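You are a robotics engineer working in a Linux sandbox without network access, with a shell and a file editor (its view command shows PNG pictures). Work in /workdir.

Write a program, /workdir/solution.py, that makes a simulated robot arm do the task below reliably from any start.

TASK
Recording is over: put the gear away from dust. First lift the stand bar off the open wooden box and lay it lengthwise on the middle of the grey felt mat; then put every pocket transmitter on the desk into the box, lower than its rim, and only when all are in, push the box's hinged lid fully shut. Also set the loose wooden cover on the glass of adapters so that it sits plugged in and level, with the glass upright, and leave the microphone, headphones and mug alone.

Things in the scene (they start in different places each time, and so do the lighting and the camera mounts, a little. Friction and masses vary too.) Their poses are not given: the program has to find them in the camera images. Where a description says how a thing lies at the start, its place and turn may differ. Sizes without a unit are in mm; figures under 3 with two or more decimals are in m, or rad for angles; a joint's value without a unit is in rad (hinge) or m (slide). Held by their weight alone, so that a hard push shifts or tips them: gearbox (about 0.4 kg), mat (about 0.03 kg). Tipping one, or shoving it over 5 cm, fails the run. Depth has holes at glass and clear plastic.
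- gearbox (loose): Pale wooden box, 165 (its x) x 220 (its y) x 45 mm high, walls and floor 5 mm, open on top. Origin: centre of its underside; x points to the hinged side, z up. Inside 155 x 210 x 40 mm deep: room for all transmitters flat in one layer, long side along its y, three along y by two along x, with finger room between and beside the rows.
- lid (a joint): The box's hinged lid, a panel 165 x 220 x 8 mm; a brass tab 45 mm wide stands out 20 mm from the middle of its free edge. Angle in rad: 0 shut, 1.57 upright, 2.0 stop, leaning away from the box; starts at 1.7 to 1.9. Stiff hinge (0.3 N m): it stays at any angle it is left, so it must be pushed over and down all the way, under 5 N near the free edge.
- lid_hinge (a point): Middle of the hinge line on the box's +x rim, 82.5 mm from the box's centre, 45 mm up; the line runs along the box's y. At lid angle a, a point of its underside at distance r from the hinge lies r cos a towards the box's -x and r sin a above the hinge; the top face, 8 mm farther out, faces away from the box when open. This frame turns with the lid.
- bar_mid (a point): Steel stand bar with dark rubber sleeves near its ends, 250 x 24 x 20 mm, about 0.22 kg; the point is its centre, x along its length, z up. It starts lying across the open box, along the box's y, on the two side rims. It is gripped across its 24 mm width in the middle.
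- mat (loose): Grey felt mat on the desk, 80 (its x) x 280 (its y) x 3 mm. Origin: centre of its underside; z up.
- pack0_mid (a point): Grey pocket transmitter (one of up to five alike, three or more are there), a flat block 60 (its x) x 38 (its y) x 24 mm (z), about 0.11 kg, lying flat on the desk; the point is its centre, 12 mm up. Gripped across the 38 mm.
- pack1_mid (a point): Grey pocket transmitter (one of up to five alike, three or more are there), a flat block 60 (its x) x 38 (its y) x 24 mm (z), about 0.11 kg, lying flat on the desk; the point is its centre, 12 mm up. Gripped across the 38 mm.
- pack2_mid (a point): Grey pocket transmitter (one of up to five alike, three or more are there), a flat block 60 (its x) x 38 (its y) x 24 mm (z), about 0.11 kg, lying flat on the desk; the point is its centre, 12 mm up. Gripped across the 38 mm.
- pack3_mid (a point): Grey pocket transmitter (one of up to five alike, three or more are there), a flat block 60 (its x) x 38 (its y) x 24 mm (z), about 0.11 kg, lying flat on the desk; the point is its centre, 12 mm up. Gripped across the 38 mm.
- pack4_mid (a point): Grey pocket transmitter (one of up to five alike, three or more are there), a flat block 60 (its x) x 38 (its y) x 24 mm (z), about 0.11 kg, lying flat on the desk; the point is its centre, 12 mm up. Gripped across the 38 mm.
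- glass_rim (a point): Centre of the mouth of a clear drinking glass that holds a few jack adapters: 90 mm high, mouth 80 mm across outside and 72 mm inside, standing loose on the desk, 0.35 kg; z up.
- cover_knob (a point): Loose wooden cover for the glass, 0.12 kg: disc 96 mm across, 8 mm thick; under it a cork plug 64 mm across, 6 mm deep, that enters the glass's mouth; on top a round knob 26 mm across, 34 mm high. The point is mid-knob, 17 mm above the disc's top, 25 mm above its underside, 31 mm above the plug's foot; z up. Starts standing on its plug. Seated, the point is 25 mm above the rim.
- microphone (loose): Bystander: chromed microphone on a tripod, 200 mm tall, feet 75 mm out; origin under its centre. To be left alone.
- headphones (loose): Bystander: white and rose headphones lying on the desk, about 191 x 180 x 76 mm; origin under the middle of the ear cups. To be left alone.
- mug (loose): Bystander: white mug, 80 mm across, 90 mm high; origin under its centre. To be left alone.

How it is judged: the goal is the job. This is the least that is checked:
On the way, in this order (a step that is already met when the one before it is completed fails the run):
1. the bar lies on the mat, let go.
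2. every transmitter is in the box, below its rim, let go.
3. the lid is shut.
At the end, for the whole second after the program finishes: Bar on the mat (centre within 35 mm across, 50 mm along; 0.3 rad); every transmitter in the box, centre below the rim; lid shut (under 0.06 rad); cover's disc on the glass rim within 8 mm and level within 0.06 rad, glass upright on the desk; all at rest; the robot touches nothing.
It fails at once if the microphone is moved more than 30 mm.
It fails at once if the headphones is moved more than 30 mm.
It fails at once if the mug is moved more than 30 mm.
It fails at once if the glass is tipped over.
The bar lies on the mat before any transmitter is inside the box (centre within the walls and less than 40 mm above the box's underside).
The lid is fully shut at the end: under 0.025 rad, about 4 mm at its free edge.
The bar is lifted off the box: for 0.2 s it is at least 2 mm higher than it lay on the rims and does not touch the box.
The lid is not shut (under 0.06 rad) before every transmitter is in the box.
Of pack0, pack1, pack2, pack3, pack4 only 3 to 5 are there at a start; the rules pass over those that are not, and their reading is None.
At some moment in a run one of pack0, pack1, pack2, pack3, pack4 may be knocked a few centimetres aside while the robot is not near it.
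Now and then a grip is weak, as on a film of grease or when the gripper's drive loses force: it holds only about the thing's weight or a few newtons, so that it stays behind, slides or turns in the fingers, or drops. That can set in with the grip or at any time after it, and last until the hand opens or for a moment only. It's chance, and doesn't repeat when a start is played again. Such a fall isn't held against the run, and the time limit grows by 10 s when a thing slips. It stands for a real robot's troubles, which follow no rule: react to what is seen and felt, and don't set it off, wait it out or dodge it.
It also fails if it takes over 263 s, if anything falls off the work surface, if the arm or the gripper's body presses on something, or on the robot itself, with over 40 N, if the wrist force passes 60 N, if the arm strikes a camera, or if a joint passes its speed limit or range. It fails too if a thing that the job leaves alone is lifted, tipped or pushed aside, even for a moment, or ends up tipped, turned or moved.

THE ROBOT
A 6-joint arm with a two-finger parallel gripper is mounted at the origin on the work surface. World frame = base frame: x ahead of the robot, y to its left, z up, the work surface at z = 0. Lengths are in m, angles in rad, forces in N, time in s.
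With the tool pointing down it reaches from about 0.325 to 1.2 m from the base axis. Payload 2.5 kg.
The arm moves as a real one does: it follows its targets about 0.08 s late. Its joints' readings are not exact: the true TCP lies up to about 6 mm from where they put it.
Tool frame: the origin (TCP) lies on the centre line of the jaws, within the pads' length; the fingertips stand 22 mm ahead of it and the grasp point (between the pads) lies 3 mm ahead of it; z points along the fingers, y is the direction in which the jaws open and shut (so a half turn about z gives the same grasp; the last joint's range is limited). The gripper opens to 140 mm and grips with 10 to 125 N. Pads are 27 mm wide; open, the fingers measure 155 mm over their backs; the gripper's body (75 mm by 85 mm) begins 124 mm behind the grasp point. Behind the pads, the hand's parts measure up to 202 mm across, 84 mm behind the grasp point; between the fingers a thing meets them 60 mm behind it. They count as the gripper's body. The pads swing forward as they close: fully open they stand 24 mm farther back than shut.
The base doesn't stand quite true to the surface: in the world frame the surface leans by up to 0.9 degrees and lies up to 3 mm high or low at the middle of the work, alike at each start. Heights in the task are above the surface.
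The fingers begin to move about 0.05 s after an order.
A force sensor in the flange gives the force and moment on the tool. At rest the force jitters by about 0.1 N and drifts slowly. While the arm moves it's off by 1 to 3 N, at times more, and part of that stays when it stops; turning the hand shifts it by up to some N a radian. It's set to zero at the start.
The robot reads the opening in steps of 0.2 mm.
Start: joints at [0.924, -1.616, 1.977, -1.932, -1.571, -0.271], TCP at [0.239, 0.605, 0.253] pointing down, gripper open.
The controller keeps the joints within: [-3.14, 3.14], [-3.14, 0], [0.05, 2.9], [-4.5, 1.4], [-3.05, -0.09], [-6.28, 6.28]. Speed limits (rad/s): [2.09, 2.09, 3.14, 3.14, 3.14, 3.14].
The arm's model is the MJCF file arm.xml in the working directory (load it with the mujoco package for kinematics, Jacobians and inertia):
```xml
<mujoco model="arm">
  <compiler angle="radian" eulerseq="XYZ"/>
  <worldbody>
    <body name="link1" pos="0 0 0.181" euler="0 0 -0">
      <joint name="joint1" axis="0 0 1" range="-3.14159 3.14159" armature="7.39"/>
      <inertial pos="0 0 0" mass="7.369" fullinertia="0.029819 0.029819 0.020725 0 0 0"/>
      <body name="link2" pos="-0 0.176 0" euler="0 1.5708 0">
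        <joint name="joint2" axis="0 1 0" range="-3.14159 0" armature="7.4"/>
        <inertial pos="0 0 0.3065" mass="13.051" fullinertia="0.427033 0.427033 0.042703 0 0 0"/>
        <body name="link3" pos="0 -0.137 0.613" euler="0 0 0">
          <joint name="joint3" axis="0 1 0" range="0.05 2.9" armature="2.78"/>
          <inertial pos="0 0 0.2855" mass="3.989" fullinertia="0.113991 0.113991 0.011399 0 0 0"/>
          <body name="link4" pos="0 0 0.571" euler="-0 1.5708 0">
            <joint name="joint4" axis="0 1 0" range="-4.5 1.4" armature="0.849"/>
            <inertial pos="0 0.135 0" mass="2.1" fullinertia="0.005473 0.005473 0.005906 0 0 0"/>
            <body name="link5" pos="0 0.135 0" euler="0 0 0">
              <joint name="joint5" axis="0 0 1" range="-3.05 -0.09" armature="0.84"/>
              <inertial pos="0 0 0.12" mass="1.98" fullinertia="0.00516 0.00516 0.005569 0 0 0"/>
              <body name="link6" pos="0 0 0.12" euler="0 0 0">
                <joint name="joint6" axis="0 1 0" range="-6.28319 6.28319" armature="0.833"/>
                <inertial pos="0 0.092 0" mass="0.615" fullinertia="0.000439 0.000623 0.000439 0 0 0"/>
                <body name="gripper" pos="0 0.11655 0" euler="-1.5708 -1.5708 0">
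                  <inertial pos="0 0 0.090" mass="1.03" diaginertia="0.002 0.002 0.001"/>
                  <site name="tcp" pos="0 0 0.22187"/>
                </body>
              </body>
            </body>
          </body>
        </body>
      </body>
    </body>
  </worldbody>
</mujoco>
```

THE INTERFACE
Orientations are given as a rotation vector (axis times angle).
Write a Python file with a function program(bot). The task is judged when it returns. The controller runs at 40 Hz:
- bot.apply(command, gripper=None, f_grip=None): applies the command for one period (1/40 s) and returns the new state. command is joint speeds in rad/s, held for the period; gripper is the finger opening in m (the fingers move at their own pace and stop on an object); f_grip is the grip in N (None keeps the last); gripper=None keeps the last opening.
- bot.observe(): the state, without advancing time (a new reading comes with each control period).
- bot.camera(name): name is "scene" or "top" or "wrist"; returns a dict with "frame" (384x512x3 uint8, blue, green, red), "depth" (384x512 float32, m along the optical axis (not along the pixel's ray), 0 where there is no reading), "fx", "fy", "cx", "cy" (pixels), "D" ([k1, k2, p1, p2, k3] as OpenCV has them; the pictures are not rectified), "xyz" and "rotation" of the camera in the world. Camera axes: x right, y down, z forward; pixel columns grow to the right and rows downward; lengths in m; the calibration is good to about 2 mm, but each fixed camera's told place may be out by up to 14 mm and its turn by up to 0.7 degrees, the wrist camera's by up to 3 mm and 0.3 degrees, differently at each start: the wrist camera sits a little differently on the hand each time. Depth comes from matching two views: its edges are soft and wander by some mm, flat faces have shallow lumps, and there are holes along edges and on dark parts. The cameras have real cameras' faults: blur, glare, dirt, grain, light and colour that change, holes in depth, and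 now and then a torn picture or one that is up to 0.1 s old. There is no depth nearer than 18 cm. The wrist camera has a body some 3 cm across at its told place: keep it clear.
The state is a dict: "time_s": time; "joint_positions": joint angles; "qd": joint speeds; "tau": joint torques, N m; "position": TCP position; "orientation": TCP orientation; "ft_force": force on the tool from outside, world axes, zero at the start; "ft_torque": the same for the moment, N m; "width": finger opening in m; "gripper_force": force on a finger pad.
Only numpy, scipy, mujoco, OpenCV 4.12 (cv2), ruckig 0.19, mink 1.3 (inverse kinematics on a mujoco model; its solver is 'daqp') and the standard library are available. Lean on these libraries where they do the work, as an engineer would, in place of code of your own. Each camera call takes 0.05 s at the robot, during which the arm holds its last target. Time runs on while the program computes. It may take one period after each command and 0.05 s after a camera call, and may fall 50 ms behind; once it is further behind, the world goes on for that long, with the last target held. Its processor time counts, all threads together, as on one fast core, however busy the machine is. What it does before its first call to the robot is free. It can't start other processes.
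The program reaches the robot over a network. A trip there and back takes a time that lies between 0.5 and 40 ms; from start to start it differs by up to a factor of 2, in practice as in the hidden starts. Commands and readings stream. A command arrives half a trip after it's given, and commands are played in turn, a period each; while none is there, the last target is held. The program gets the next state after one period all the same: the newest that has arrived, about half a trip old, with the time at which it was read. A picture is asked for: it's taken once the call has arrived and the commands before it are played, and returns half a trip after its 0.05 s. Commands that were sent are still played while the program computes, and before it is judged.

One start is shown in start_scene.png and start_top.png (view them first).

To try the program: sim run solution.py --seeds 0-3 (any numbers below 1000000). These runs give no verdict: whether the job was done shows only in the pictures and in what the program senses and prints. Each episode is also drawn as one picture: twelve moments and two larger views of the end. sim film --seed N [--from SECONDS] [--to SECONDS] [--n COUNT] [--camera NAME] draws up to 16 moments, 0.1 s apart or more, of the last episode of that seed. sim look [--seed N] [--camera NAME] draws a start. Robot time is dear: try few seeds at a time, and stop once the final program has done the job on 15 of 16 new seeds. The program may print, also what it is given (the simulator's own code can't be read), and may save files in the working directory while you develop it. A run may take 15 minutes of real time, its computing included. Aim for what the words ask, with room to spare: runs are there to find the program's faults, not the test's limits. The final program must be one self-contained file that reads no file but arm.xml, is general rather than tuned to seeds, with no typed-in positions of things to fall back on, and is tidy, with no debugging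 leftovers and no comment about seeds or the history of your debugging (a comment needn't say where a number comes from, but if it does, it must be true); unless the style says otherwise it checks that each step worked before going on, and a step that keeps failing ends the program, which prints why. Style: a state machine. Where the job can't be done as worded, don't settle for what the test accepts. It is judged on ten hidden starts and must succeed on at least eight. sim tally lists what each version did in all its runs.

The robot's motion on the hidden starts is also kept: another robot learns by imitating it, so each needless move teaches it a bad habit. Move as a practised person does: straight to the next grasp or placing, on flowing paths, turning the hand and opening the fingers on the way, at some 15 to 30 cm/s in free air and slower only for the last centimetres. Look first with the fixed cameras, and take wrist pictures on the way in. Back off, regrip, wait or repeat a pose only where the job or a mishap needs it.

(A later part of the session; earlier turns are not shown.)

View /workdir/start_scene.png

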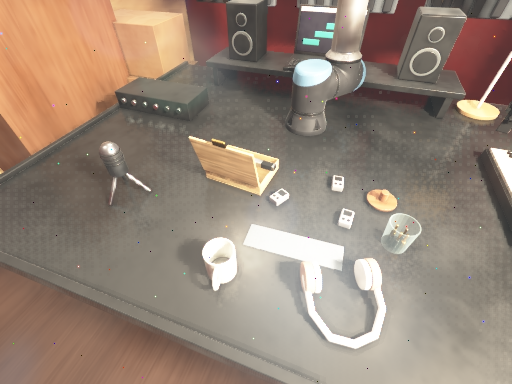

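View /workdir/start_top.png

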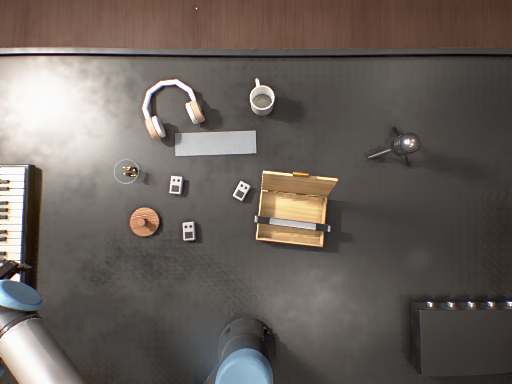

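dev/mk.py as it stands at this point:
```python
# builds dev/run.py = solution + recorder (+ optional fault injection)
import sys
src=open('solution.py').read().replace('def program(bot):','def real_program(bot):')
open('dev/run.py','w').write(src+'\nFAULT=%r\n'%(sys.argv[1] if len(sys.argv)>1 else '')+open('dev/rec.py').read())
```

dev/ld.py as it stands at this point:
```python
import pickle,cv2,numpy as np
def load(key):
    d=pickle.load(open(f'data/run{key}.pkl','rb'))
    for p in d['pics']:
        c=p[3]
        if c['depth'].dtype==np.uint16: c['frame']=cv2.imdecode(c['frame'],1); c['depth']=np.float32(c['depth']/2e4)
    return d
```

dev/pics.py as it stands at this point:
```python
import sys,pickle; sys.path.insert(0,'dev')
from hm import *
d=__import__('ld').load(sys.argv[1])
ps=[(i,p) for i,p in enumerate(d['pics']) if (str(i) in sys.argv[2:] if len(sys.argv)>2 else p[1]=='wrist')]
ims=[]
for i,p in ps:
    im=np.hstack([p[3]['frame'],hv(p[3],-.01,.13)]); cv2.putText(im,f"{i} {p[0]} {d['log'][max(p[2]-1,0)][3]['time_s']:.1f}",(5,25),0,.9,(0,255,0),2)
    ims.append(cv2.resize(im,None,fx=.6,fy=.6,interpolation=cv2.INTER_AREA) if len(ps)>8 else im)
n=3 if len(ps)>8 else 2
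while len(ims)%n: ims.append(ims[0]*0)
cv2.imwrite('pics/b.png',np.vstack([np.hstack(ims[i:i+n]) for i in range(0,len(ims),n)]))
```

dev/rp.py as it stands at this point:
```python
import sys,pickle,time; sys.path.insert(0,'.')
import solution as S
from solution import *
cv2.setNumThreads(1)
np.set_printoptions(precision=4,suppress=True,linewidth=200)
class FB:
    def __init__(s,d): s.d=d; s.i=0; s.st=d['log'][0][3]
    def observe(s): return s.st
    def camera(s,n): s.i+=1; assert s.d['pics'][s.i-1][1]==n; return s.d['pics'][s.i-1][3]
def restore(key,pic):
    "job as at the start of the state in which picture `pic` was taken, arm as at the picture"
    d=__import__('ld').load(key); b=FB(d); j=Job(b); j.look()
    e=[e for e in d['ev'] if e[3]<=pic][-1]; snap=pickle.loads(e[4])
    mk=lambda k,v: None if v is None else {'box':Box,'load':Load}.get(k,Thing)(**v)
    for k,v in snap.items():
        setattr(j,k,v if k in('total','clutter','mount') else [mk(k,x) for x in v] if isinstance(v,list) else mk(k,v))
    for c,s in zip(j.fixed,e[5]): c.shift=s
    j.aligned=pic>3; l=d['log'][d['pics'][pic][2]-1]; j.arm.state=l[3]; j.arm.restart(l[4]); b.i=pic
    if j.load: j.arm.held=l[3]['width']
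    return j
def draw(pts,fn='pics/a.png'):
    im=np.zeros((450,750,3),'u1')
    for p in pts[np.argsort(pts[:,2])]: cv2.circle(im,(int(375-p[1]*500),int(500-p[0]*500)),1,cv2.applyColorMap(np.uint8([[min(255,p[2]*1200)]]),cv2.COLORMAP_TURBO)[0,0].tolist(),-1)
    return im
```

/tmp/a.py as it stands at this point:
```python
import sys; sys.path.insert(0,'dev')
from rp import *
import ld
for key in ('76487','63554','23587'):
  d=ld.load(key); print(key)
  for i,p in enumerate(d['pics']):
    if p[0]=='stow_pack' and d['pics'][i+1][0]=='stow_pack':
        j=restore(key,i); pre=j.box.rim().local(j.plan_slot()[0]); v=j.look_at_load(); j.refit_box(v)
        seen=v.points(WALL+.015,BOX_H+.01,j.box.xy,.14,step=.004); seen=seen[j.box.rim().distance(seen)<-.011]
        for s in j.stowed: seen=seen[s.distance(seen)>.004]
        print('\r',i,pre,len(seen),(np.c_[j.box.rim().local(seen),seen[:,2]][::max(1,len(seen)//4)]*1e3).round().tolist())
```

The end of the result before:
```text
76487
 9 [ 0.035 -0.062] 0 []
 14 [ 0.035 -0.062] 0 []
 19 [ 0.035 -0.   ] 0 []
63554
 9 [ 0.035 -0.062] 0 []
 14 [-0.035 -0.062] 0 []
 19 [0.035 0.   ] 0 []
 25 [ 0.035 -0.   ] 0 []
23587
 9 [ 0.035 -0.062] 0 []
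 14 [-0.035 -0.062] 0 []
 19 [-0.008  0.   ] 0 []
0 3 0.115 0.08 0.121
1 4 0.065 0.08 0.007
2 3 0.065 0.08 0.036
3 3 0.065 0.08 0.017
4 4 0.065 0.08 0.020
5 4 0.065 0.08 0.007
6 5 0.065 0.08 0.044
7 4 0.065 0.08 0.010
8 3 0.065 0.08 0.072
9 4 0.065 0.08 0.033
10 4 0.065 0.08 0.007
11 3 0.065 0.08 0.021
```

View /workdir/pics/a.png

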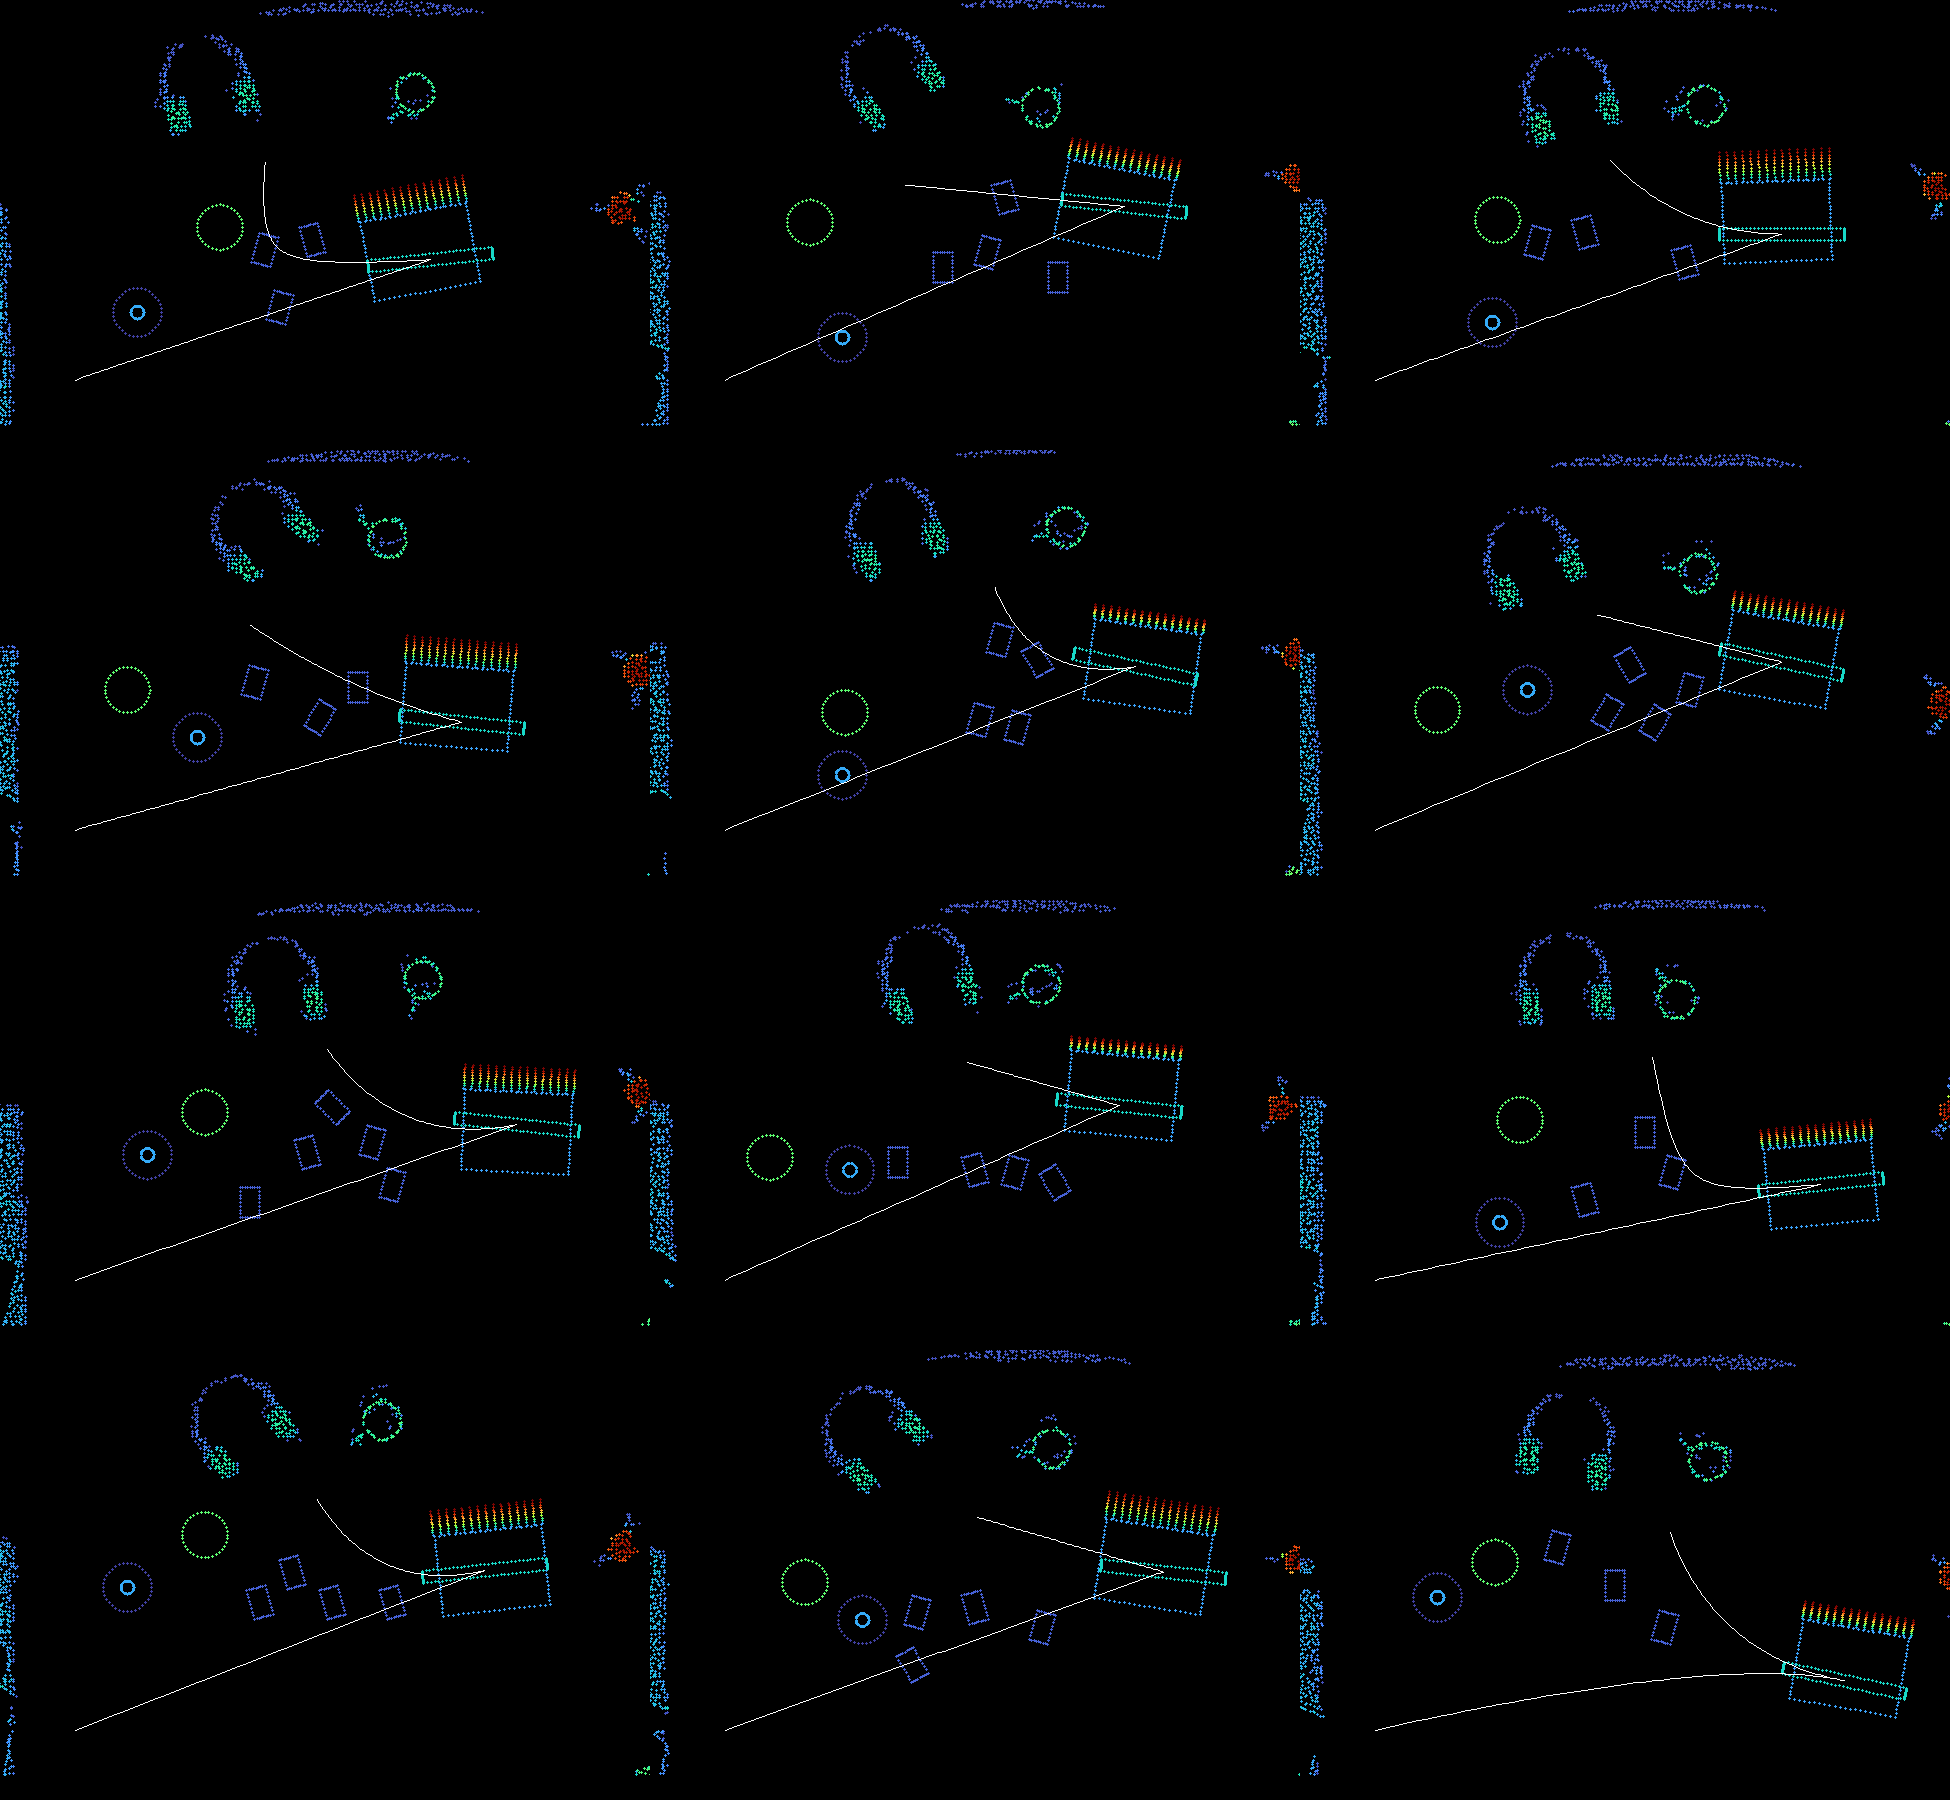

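```bash
cd /workdir; python dev/mk.py lay_bar:1:25:75,stow_pack:3:45:110,seat_cover:1:15:55; sim run dev/run.py --seeds 20-23 | grep -v drawn
```

```text
seed 20: ran (66.82 s, 2.68 s of it while the program computed)
  peaks (forces smoothed over 0.04 s; joint_speed as a share of its limit): {'wrist_N': 15.07, 'joint_speed': 0.61}
  printed:
    take w23.0 g17 gap62 room20;   INJECT drop at [ 0.475 -0.142  0.1  ]
    6.7 s, lay_bar: it slipped out of the fingers
    take w23.0 g18 gap26 room20; load s1.00 b13.4 t-0.24 [-33.451   0.   ]; down False -6.0
    take w37.3 g14 gap100 room20; load s0.99 b5.3 t-0.00 [2.022 0.   ]; clear 1.00 [ 35. -62.]; down True -0.8
    take w37.3 g15 gap14 room20; load s1.00 b5.2 t0.00 [-0.476  0.   ]; clear 1.00 [-35. -62.]; down True -1.0
    take w37.3 g14 gap26 room20;   INJECT drop at [ 0.532 -0.003  0.1  ]
    33.6 s, stow_pack: it slipped out of the fingers
    take w37.3 g15 gap33 room20; load s1.00 b5.2 t-0.00 [0.794 0.   ]; clear 0.99 [35.  0.]; down True -0.9
    take w37.3 g14 gap42 room20; load s1.00 b5.4 t0.00 [1.503 0.   ]; clear 0.99 [-35.  -0.]; down True -1.0
    lid True -10.3; lid angle 0.0021 18274 slide [-7.928  2.206]
    take w25.0 g15 gapinf room20;   INJECT drop at [0.49  0.464 0.155]
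    load s0.95 b156.5 t-0.02 [-15.719  -1.587]; 58.9 s, seat_cover: it slipped out of the fingers
    cover s0.84 top14.0 [0. 0.] [-33.418 107.612]
    take w25.0 g15 gapinf room20; load s0.97 b23.2 t0.01 [-0.771 -0.502]; down True -0.6
    cover s0.93 top97.8 [ 0.001 -0.002] [ 0.589 -0.361]
    Done: bar on the mat, 4 transmitters in the box, lid shut, cover on the glass.
    KEY 85673 survey@0 fetch_bar@0 lay_bar@6 seek_bar@7 fetch_bar@8 lay_bar@11 fetch_pack@15 stow_pack@18 fetch_pack@22 stow_pack@25 fetch_pack@28 stow_pack@32 seek_pack@34 fetch_pack@34 stow_pack@36 fetch_pack@39 stow_pack@42 check_box@46 shut_lid@49 check_lid@53 fetch_cover@53 seat_cover@58 seek_cover@59 fetch_cover@59 seat_cover@62 seek_cover@65
seed 21: ran (81.31 s, 2.73 s of it while the program computed)
  peaks (forces smoothed over 0.04 s; joint_speed as a share of its limit): {'wrist_N': 33.31, 'joint_speed': 0.65}
  printed:
    take w23.0 g16 gap36 room20;   INJECT drop at [ 0.47  -0.147  0.1  ]
    6.8 s, lay_bar: it slipped out of the fingers
    take w23.0 g18 gap24 room20; 10.8 s, lay_bar: it slipped out of the fingers
    take w23.0 g18 gap24 room20; load s1.00 b15.1 t-0.25 [-37.921   0.   ]; down False -6.0
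    take w37.8 g14 gap89 room20; load s0.99 b5.3 t-0.00 [0.699 0.   ]; clear 0.99 [ 35. -62.]; down True -0.4
    take w37.3 g14 gap28 room20;   INJECT drop at [ 0.464 -0.121  0.1  ]
    29.5 s, stow_pack: it slipped out of the fingers
    take w37.3 g15 gap100 room20; load s0.99 b5.3 t-0.00 [ 1.072 -0.   ]; clear 1.00 [-35. -62.]; down True -0.3
    take w37.3 g15 gap98 room20; load s0.98 b5.3 t-0.00 [0.771 0.   ]; clear 0.99 [35. -0.]; down True -0.2
    take w59.3 g14 gap2 room20; load s0.99 b5.3 t0.02 [-9.957 -0.   ]; clear 0.38 [-8. 62.];   HIGH FORCE stow_pack 50.6833 [-9.877 10.16  49.967]
      HIGH FORCE stow_pack 50.7083 [-5.295  6.541 33.253]
    50.7 s, stow_pack: something lies in the slot
    51.1 s, stow_pack: the hand ran into something
      HIGH FORCE stow_pack 51.1583 [-0.375  0.543 -1.908]
      HIGH FORCE stow_pack 51.1833 [ 0.158  0.451 -1.519]
    load s0.98 b5.2 t0.02 [-9.679  0.   ]; clear 0.06 [33.6 63. ]; down True 0.1
    lid True -8.2; lid angle 0.0034 18259 slide [-7.553  1.554]
    take w25.0 g16 gapinf room20;   INJECT drop at [0.42  0.381 0.156]
    load s0.96 b20.3 t-0.00 [ 0.049 -0.202]; 66.5 s, seat_cover: it slipped out of the fingers
    cover s0.47 top14.0 [0. 0.] [ 383.106 -304.531]
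    69.7 s, fetch_cover: the cover is not where it was seen
    cover s0.46 top14.0 [0. 0.] [ 293.106 -524.531]
    72.0 s, fetch_cover: the cover is not where it was seen
    cover s0.47 top14.0 [0. 0.] [ 383.106 -304.531]
    74.3 s, fetch_cover: the cover is not where it was seen
    cover s0.48 top14.0 [0. 0.] [ 298.106 -524.531]
    76.6 s, fetch_cover: the cover is not where it was seen
    cover s0.50 top14.0 [0. 0.] [ 323.106 -304.531]
    78.9 s, fetch_cover: the cover is not where it was seen
    cover s0.50 top14.0 [0. 0.] [ 383.106 -304.531]
    Giving up: fetch_cover keeps failing (the cover is not where it was seen).
    KEY 74419 survey@0 fetch_bar@0 lay_bar@6 seek_bar@7 fetch_bar@8 lay_bar@10 seek_bar@11 fetch_bar@11 lay_bar@13 fetch_pack@17 stow_pack@21 fetch_pack@25 stow_pack@28 seek_pack@30 make_room@30 fetch_pack@30 stow_pack@33 fetch_pack@37 stow_pack@40 fetch_pack@44 stow_pack@48 stow_pack@51 stow_pack@51 check_box@55 shut_lid@58 check_lid@61 fetch_cover@61 seat_cover@65 seek_cover@67 fetch_cover@67 seek_cover@70 fetch_cover@71 seek_cover@72 fetch_cover@73 seek_cover@75 fetch_cover@75 seek_cover@77 fetch_cover@78 seek_cover@79
seed 22: ran (62.39 s, 2.34 s of it while the program computed)
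  peaks (forces smoothed over 0.04 s; joint_speed as a share of its limit): {'wrist_N': 18.24, 'joint_speed': 0.59}
  printed:
    take w23.2 g17 gap63 room20;   INJECT drop at [0.473 0.02  0.1  ]
    7.2 s, lay_bar: it slipped out of the fingers
    take w23.4 g16 gap18 room20; load s0.99 b5.9 t-0.15 [-8.412  0.   ]; down True 0.4
    take w37.5 g14 gap55 room20; load s0.99 b4.4 t0.00 [0.618 0.   ]; clear 0.99 [ 35. -62.];   INJECT drop at [ 0.491 -0.243  0.102]
    20.0 s, stow_pack: it slipped out of the fingers
    take w37.5 g14 gap100 room20; load s1.00 b4.6 t0.00 [ 0.724 -0.   ]; clear 1.00 [35.  0.]; down True 0.6
    take w37.3 g14 gap100 room20; load s1.00 b4.5 t-0.01 [0.839 0.   ]; clear 0.99 [35. 62.]; down True 0.6
    lid True -2.5; lid angle 0.0085 17334 slide [-12.941   0.637]
    take w25.0 g16 gapinf room20;   INJECT drop at [0.463 0.393 0.157]
    load s0.97 b19.6 t-0.00 [ 0.184 -0.619]; 46.0 s, seat_cover: it slipped out of the fingers
    cover s0.47 top14.0 [0. 0.] [ 331.863 -214.271]
    49.0 s, fetch_cover: the cover is not where it was seen
    cover s0.47 top14.0 [0. 0.] [ 321.863 -504.271]
    51.4 s, fetch_cover: the cover is not where it was seen
    cover s0.48 top14.0 [0. 0.] [ 346.863 -224.271]
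    54.0 s, fetch_cover: the cover is not where it was seen
    cover s0.51 top14.0 [0. 0.] [ 326.863 -514.271]
    56.6 s, fetch_cover: the cover is not where it was seen
    cover s0.48 top14.0 [0. 0.] [ 241.863 -104.271]
    59.6 s, fetch_cover: the cover is not where it was seen
    cover s0.51 top14.0 [0. 0.] [ 301.863 -244.271]
    Giving up: fetch_cover keeps failing (the cover is not where it was seen).
    KEY 48412 survey@0 fetch_bar@0 lay_bar@5 seek_bar@8 fetch_bar@8 lay_bar@10 fetch_pack@13 stow_pack@17 seek_pack@20 make_room@21 fetch_pack@21 stow_pack@24 fetch_pack@27 stow_pack@31 check_box@34 shut_lid@37 check_lid@40 fetch_cover@40 seat_cover@44 seek_cover@46 fetch_cover@47 seek_cover@49 fetch_cover@50 seek_cover@52 fetch_cover@52 seek_cover@54 fetch_cover@55 seek_cover@57 fetch_cover@58 seek_cover@60
seed 23: ran (69.4 s, 2.31 s of it while the program computed)
  peaks (forces smoothed over 0.04 s; joint_speed as a share of its limit): {'wrist_N': 14.15, 'joint_speed': 0.68}
  printed:
    take w23.0 g17 gap37 room20;   INJECT drop at [ 0.532 -0.257  0.1  ]
    7.0 s, lay_bar: it slipped out of the fingers
    take w23.0 g18 gap37 room20; load s0.97 b8.5 t-0.23 [-30.237  -0.   ]; down True -2.4
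    take w37.3 g15 gap43 room20; load s1.00 b5.1 t0.00 [0.821 0.   ]; clear 1.00 [ 35. -62.]; down True -0.1
    take w37.3 g15 gap65 room20; load s0.99 b5.2 t-0.01 [0.167 0.   ]; clear 1.00 [-35. -62.]; down True -0.2
    take w37.3 g15 gap100 room20;   INJECT drop at [ 0.545 -0.185  0.1  ]
    load s0.00 b5.0 t0.67 [0. 0.]; clear 1.00 [35. -0.]; 34.9 s, stow_pack: it slipped out of the fingers
    take w37.1 g15 gap7 room20; load s0.99 b12.1 t-0.00 [ 0.928 -0.   ]; clear 1.00 [35. -0.]; down True -0.3
    take w37.3 g15 gap41 room20; load s1.00 b5.1 t-0.00 [0.169 0.   ]; clear 0.04 [35. 62.]; down True -0.1
    lid True -9.9; lid angle 0.0036 18596 slide [-8.052  1.276]
    take w25.0 g16 gapinf room20;   INJECT drop at [0.408 0.357 0.1  ]
    61.1 s, seat_cover: it slipped out of the fingers
    cover s0.86 top14.0 [0. 0.] [ -80.107 -130.468]
    take w25.0 g16 gapinf room20; load s0.96 b20.4 t-0.00 [ 0.855 -0.327]; down True 0.2
    cover s0.95 top98.1 [0.002 0.003] [-0.    -0.483]
    Done: bar on the mat, 4 transmitters in the box, lid shut, cover on the glass.
    KEY 75772 survey@0 fetch_bar@0 lay_bar@6 seek_bar@8 fetch_bar@8 lay_bar@10 fetch_pack@15 stow_pack@18 fetch_pack@22 stow_pack@26 fetch_pack@30 stow_pack@33 seek_pack@35 fetch_pack@35 stow_pack@37 fetch_pack@40 stow_pack@44 check_box@50 shut_lid@52 check_lid@56 fetch_cover@56 seat_cover@60 seek_cover@62 fetch_cover@62 seat_cover@64 seek_cover@67
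4 run
```

```bash
cd /workdir; python - <<'E'
import sys; sys.path.insert(0,'dev'); import ld
for k in('74419','48412','85673','75772'):
    d=ld.load(k); print(k,[(i,p[0]) for i,p in enumerate(d['pics']) if p[1]=='wrist'][:42])
E
python dev/pics.py 74419 $(seq 3 10) $(seq 26 48)
```

View /workdir/pics/b.png

```text
74419 [(0, 'survey'), (3, 'fetch_bar'), (4, 'seek_bar'), (7, 'fetch_bar'), (8, 'seek_bar'), (9, 'fetch_bar'), (10, 'lay_bar'), (11, 'lay_bar'), (14, 'fetch_pack'), (15, 'stow_pack'), (16, 'stow_pack'), (19, 'fetch_pack'), (20, 'seek_pack'), (23, 'fetch_pack'), (24, 'stow_pack'), (25, 'stow_pack'), (28, 'fetch_pack'), (29, 'stow_pack'), (30, 'stow_pack'), (33, 'fetch_pack'), (34, 'stow_pack'), (35, 'stow_pack'), (36, 'stow_pack'), (39, 'check_box'), (40, 'check_lid'), (41, 'fetch_cover'), (42, 'seat_cover'), (43, 'seek_cover'), (46, 'fetch_cover'), (47, 'seek_cover'), (50, 'fetch_cover'), (51, 'seek_cover'), (54, 'fetch_cover'), (55, 'seek_cover'), (58, 'fetch_cover'), (59, 'seek_cover'), (62, 'fetch_cover'), (63, 'seek_cover')]
48412 [(0, 'survey'), (3, 'fetch_bar'), (4, 'seek_bar'), (5, 'fetch_bar'), (6, 'lay_bar'), (7, 'lay_bar'), (10, 'fetch_pack'), (11, 'stow_pack'), (12, 'seek_pack'), (15, 'fetch_pack'), (16, 'stow_pack'), (17, 'stow_pack'), (20, 'fetch_pack'), (21, 'stow_pack'), (22, 'stow_pack'), (25, 'check_box'), (26, 'check_lid'), (27, 'fetch_cover'), (28, 'seat_cover'), (29, 'seek_cover'), (32, 'fetch_cover'), (33, 'seek_cover'), (36, 'fetch_cover'), (37, 'seek_cover'), (40, 'fetch_cover'), (41, 'seek_cover'), (44, 'fetch_cover'), (45, 'seek_cover'), (48, 'fetch_cover'), (49, 'seek_cover')]
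85673 [(0, 'survey'), (3, 'fetch_bar'), (4, 'seek_bar'), (7, 'fetch_bar'), (8, 'lay_bar'), (9, 'lay_bar'), (12, 'fetch_pack'), (13, 'stow_pack'), (14, 'stow_pack'), (17, 'fetch_pack'), (18, 'stow_pack'), (19, 'stow_pack'), (22, 'fetch_pack'), (23, 'seek_pack'), (24, 'fetch_pack'), (25, 'stow_pack'), (26, 'stow_pack'), (29, 'fetch_pack'), (30, 'stow_pack'), (31, 'stow_pack'), (34, 'check_box'), (35, 'check_lid'), (36, 'fetch_cover'), (37, 'seat_cover'), (38, 'seek_cover'), (41, 'fetch_cover'), (42, 'seat_cover'), (43, 'seek_cover')]
75772 [(0, 'survey'), (3, 'fetch_bar'), (4, 'seek_bar'), (5, 'fetch_bar'), (6, 'lay_bar'), (7, 'lay_bar'), (10, 'fetch_pack'), (11, 'stow_pack'), (12, 'stow_pack'), (15, 'fetch_pack'), (16, 'stow_pack'), (17, 'stow_pack'), (20, 'fetch_pack'), (21, 'stow_pack'), (22, 'seek_pack'), (23, 'fetch_pack'), (24, 'stow_pack'), (25, 'stow_pack'), (28, 'fetch_pack'), (29, 'stow_pack'), (30, 'stow_pack'), (33, 'check_box'), (34, 'check_lid'), (35, 'fetch_cover'), (36, 'seek_cover'), (39, 'fetch_cover'), (40, 'seat_cover'), (41, 'seek_cover')]
```

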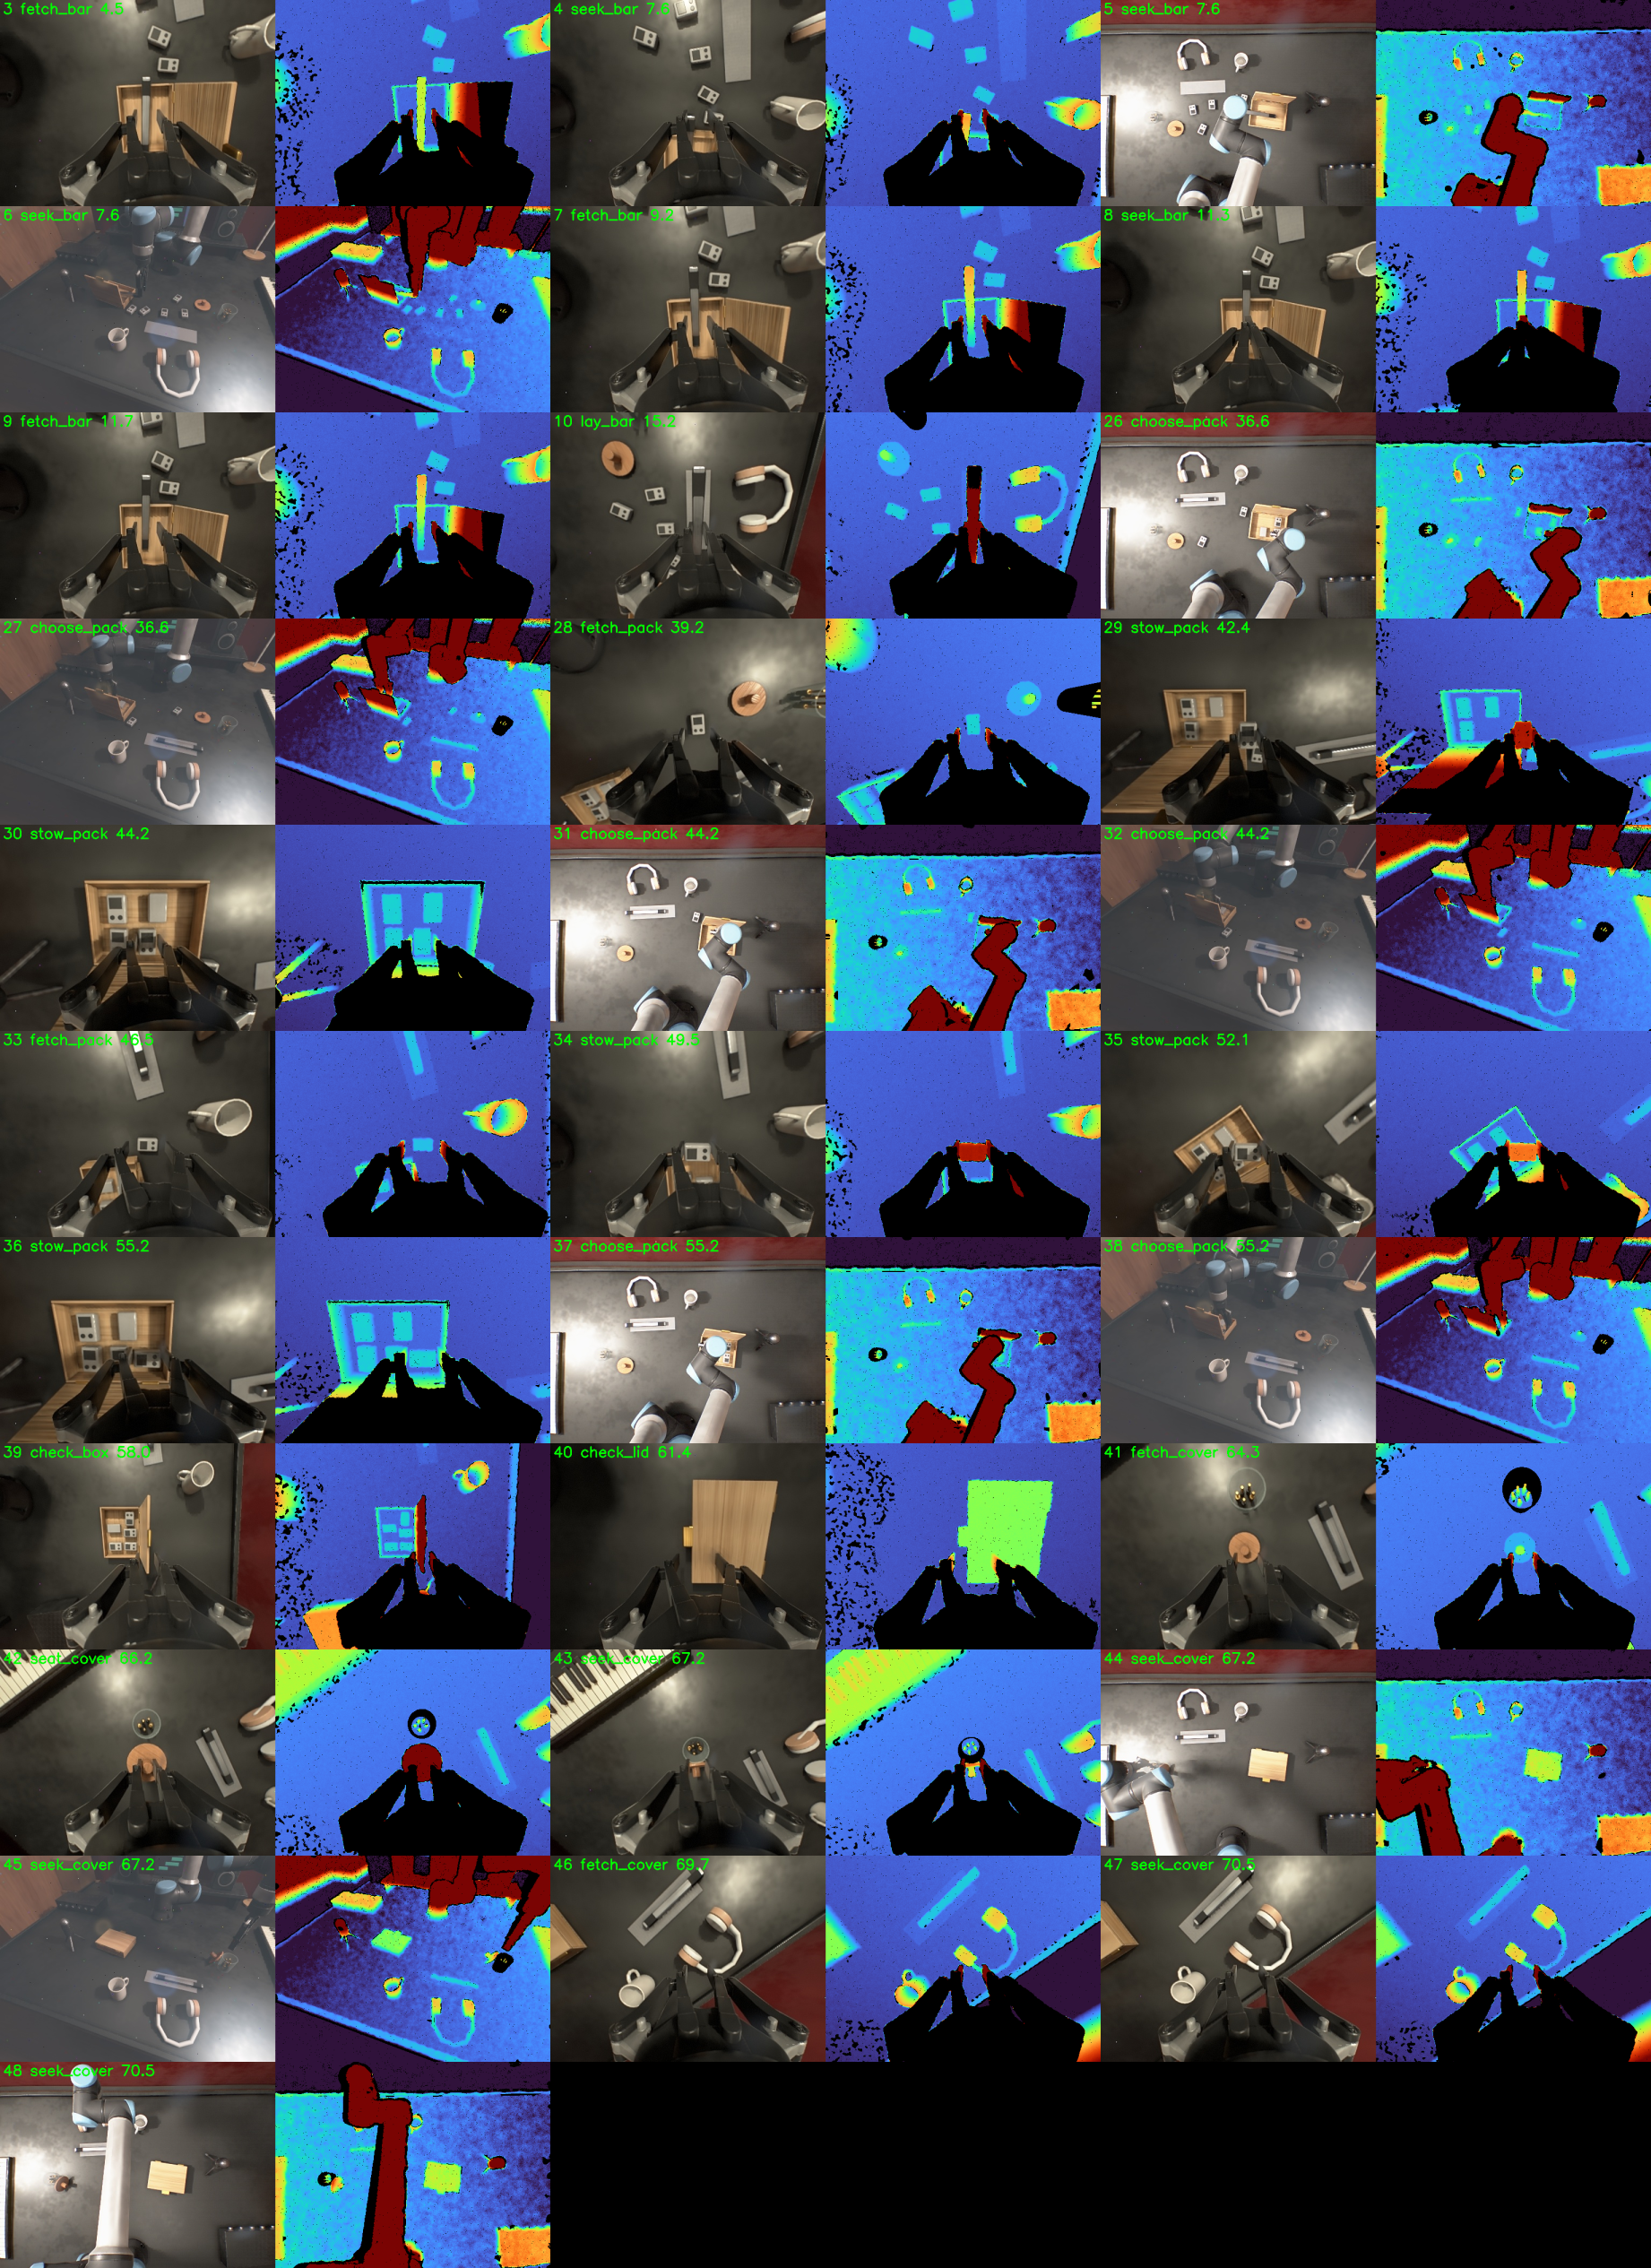

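```bash
cd /workdir; cat > /tmp/a.py <<'E'
import sys; sys.path.insert(0,'dev')
from rp import *
import ld
j=restore('74419',34); print(j.box,[ (j.box.rim().local(s.xy),s.yaw) for s in j.stowed]); b=j.box; v=j.look_at_load(); j.refit_box(v); print(j.box)
d=ld.load('74419')
for l in d['log']:
    s=l[3]
    if 50.4<s['time_s']<51.2: print('%.2f'%s['time_s'],b.rim().local(s['position']),v.desk.place(s['position'])[2]-.022,s['ft_force'],s['width'])
j=restore('74419',33); v=j.look(); j.locate_pack(v,j.pack.xy,.075); print(j.pack,j.box.rim().local(j.pack.xy),j.grasp_in_view(v,j.pack,j.arm.pose[3]))
ims=[]
for k,i in (('74419',43),('74419',45),('74419',48),('48412',29),('48412',31),('48412',34)):
    p=ld.load(k)['pics'][i]; f=p[3]['frame']; u,w={'wrist':(272,200),'scene':(425,210),'top':(115,210)}[p[1]]
    ims.append(cv2.resize(np.uint8(np.clip(f[w-70:w+70,u-70:u+70]*1.6,0,255)),None,fx=4,fy=4,interpolation=cv2.INTER_CUBIC))
cv2.imwrite('pics/a.png',np.vstack([np.hstack(ims[:3]),np.hstack(ims[3:])]))
E
python /tmp/a.py
```

View /workdir/pics/a.png

```text
Box(xy=array([ 0.4614, -0.227 ]), yaw=np.float64(-0.15293266667530414), lid=np.float64(1.706808637677672)) [(array([ 0.0343, -0.0637]), np.float64(2.9694650609888105)), (array([-0.0377,  0.021 ]), np.float64(-0.15003134511915395)), (array([-0.0356, -0.0632]), np.float64(3.0238092571400665)), (array([ 0.0356, -0.0008]), np.float64(3.0121279939193264))]
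load s0.99 b5.3 t0.02 [-9.9573 -0.    ]; Box(xy=array([ 0.4687, -0.2036]), yaw=np.float64(-0.1304115849446076), lid=np.float64(1.706808637677672))
50.41 [-0.0057  0.0958] 0.07112115448050199 [ 0.551   0.8553 -1.1477] 0.059303999999999996
50.43 [-0.0057  0.0955] 0.06709866620302535 [ 0.1773  0.3731 -0.8616] 0.059303999999999996
50.46 [-0.0057  0.0953] 0.063082844512686 [-0.2267  1.6325 -0.7583] 0.059303999999999996
50.48 [-0.0058  0.0952] 0.05911491086214226 [-0.0961  1.0453 -1.3571] 0.059303999999999996
50.51 [-0.0058  0.0952] 0.05526045300484513 [-0.0048  0.158  -0.9356] 0.059303999999999996
50.53 [-0.0059  0.0952] 0.051618898842750637 [-0.373   0.0547 -1.949 ] 0.059303999999999996
50.56 [-0.006   0.0953] 0.048289817085684604 [-0.4028  0.4725 -1.3819] 0.059303999999999996
50.58 [-0.0061  0.0953] 0.04539719212668913 [ 0.1727  0.5642 -2.2181] 0.059303999999999996
50.61 [-0.0061  0.0953] 0.0430605091671371 [ 0.139   1.0356 -1.3295] 0.059303999999999996
50.63 [-0.0062  0.0954] 0.04116443193833957 [-0.1536  0.8439 -0.9751] 0.059303999999999996
50.66 [-0.0062  0.0954] 0.039767259547860506 [-4.9606  2.9111 24.0592] 0.059303999999999996
50.68 [-0.0058  0.0952] 0.03931087179934896 [-9.8766 10.1601 49.9668] 0.059303999999999996
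50.71 [-0.0053  0.095 ] 0.03949835928472732 [-5.2953  6.5408 33.2532] 0.059303999999999996
50.73 [-0.0053  0.095 ] 0.03978223414941451 [-2.1104  5.2479 18.6033] 0.059303999999999996
50.76 [-0.0054  0.0951] 0.03998109740716471 [ 0.085   3.3417 11.7199] 0.059303999999999996
50.78 [-0.0055  0.0952] 0.04012047736354746 [1.5822 1.8732 6.8576] 0.059303999999999996
50.81 [-0.0055  0.0952] 0.04020361218958293 [2.0064 1.4399 4.2894] 0.059303999999999996
50.83 [-0.0056  0.0952] 0.040288852917290646 [1.6305 0.6785 1.7345] 0.059303999999999996
50.86 [-0.0058  0.0952] 0.040443639421434835 [-0.1953  0.6593 -0.5052] 0.059303999999999996
50.88 [-0.006   0.0952] 0.0407686604003051 [ 0.041   0.6808 -1.1118] 0.059303999999999996
50.91 [-0.0062  0.0953] 0.04148481304783668 [-0.1036  0.2633 -1.7645] 0.059303999999999996
50.93 [-0.0063  0.0953] 0.04269294267931175 [-0.0716  0.6057 -2.1507] 0.059303999999999996
50.96 [-0.0064  0.0953] 0.04442494296923718 [-0.5137  0.5168 -2.5291] 0.059303999999999996
50.98 [-0.0064  0.0954] 0.046665393126475684 [ 0.0058  0.3571 -2.2562] 0.059303999999999996
51.01 [-0.0064  0.0953] 0.04934785623703893 [ 0.4187  0.0783 -1.9059] 0.059303999999999996
51.03 [-0.0064  0.0953] 0.05228867832482117 [-1.4531  0.8017 -0.3542] 0.059303999999999996
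51.06 [-0.0059  0.0951] 0.054066691662547316 [1.1043 0.0274 9.0199] 0.059303999999999996
51.08 [-0.0054  0.0948] 0.053727464397162854 [ 0.4451 -0.3322  1.2474] 0.059303999999999996
51.11 [-0.0056  0.0949] 0.05232888059614487 [ 0.4078  0.4276 -1.9087] 0.059303999999999996
51.13 [-0.006   0.0951] 0.051055238255541584 [-0.2804  0.4366 -2.2722] 0.059303999999999996
51.16 [-0.0063  0.0953] 0.050216167787359954 [-0.3754  0.5425 -1.908 ] 0.059303999999999996
51.18 [-0.0065  0.0954] 0.04981025281022413 [ 0.1581  0.4514 -1.5187] 0.059303999999999996
Thing(xy=array([ 0.6049, -0.0979]), yaw=np.float64(2.872420776913592), top=np.float64(0.02439503535223564), size=(0.06, 0.038, 0.024), score=0.9831649831649831, slope=array([-0.0088, -0.0109])) [0.1221 0.1495] Grasp(xy=array([ 0.6078, -0.0873]), h=np.float64(0.005254176477974028), yaw=np.float64(1.3016244501186955), pitch=0, span=0.06, room=0.02, load=Load(length=0.038, width=0.06, thickness=0.024, below=0.005000000000000001, offset=array([-0.011,  0.   ]), tilt=np.float64(0.012805352205601014)), gap=np.float64(0.0018919963341480217))
```

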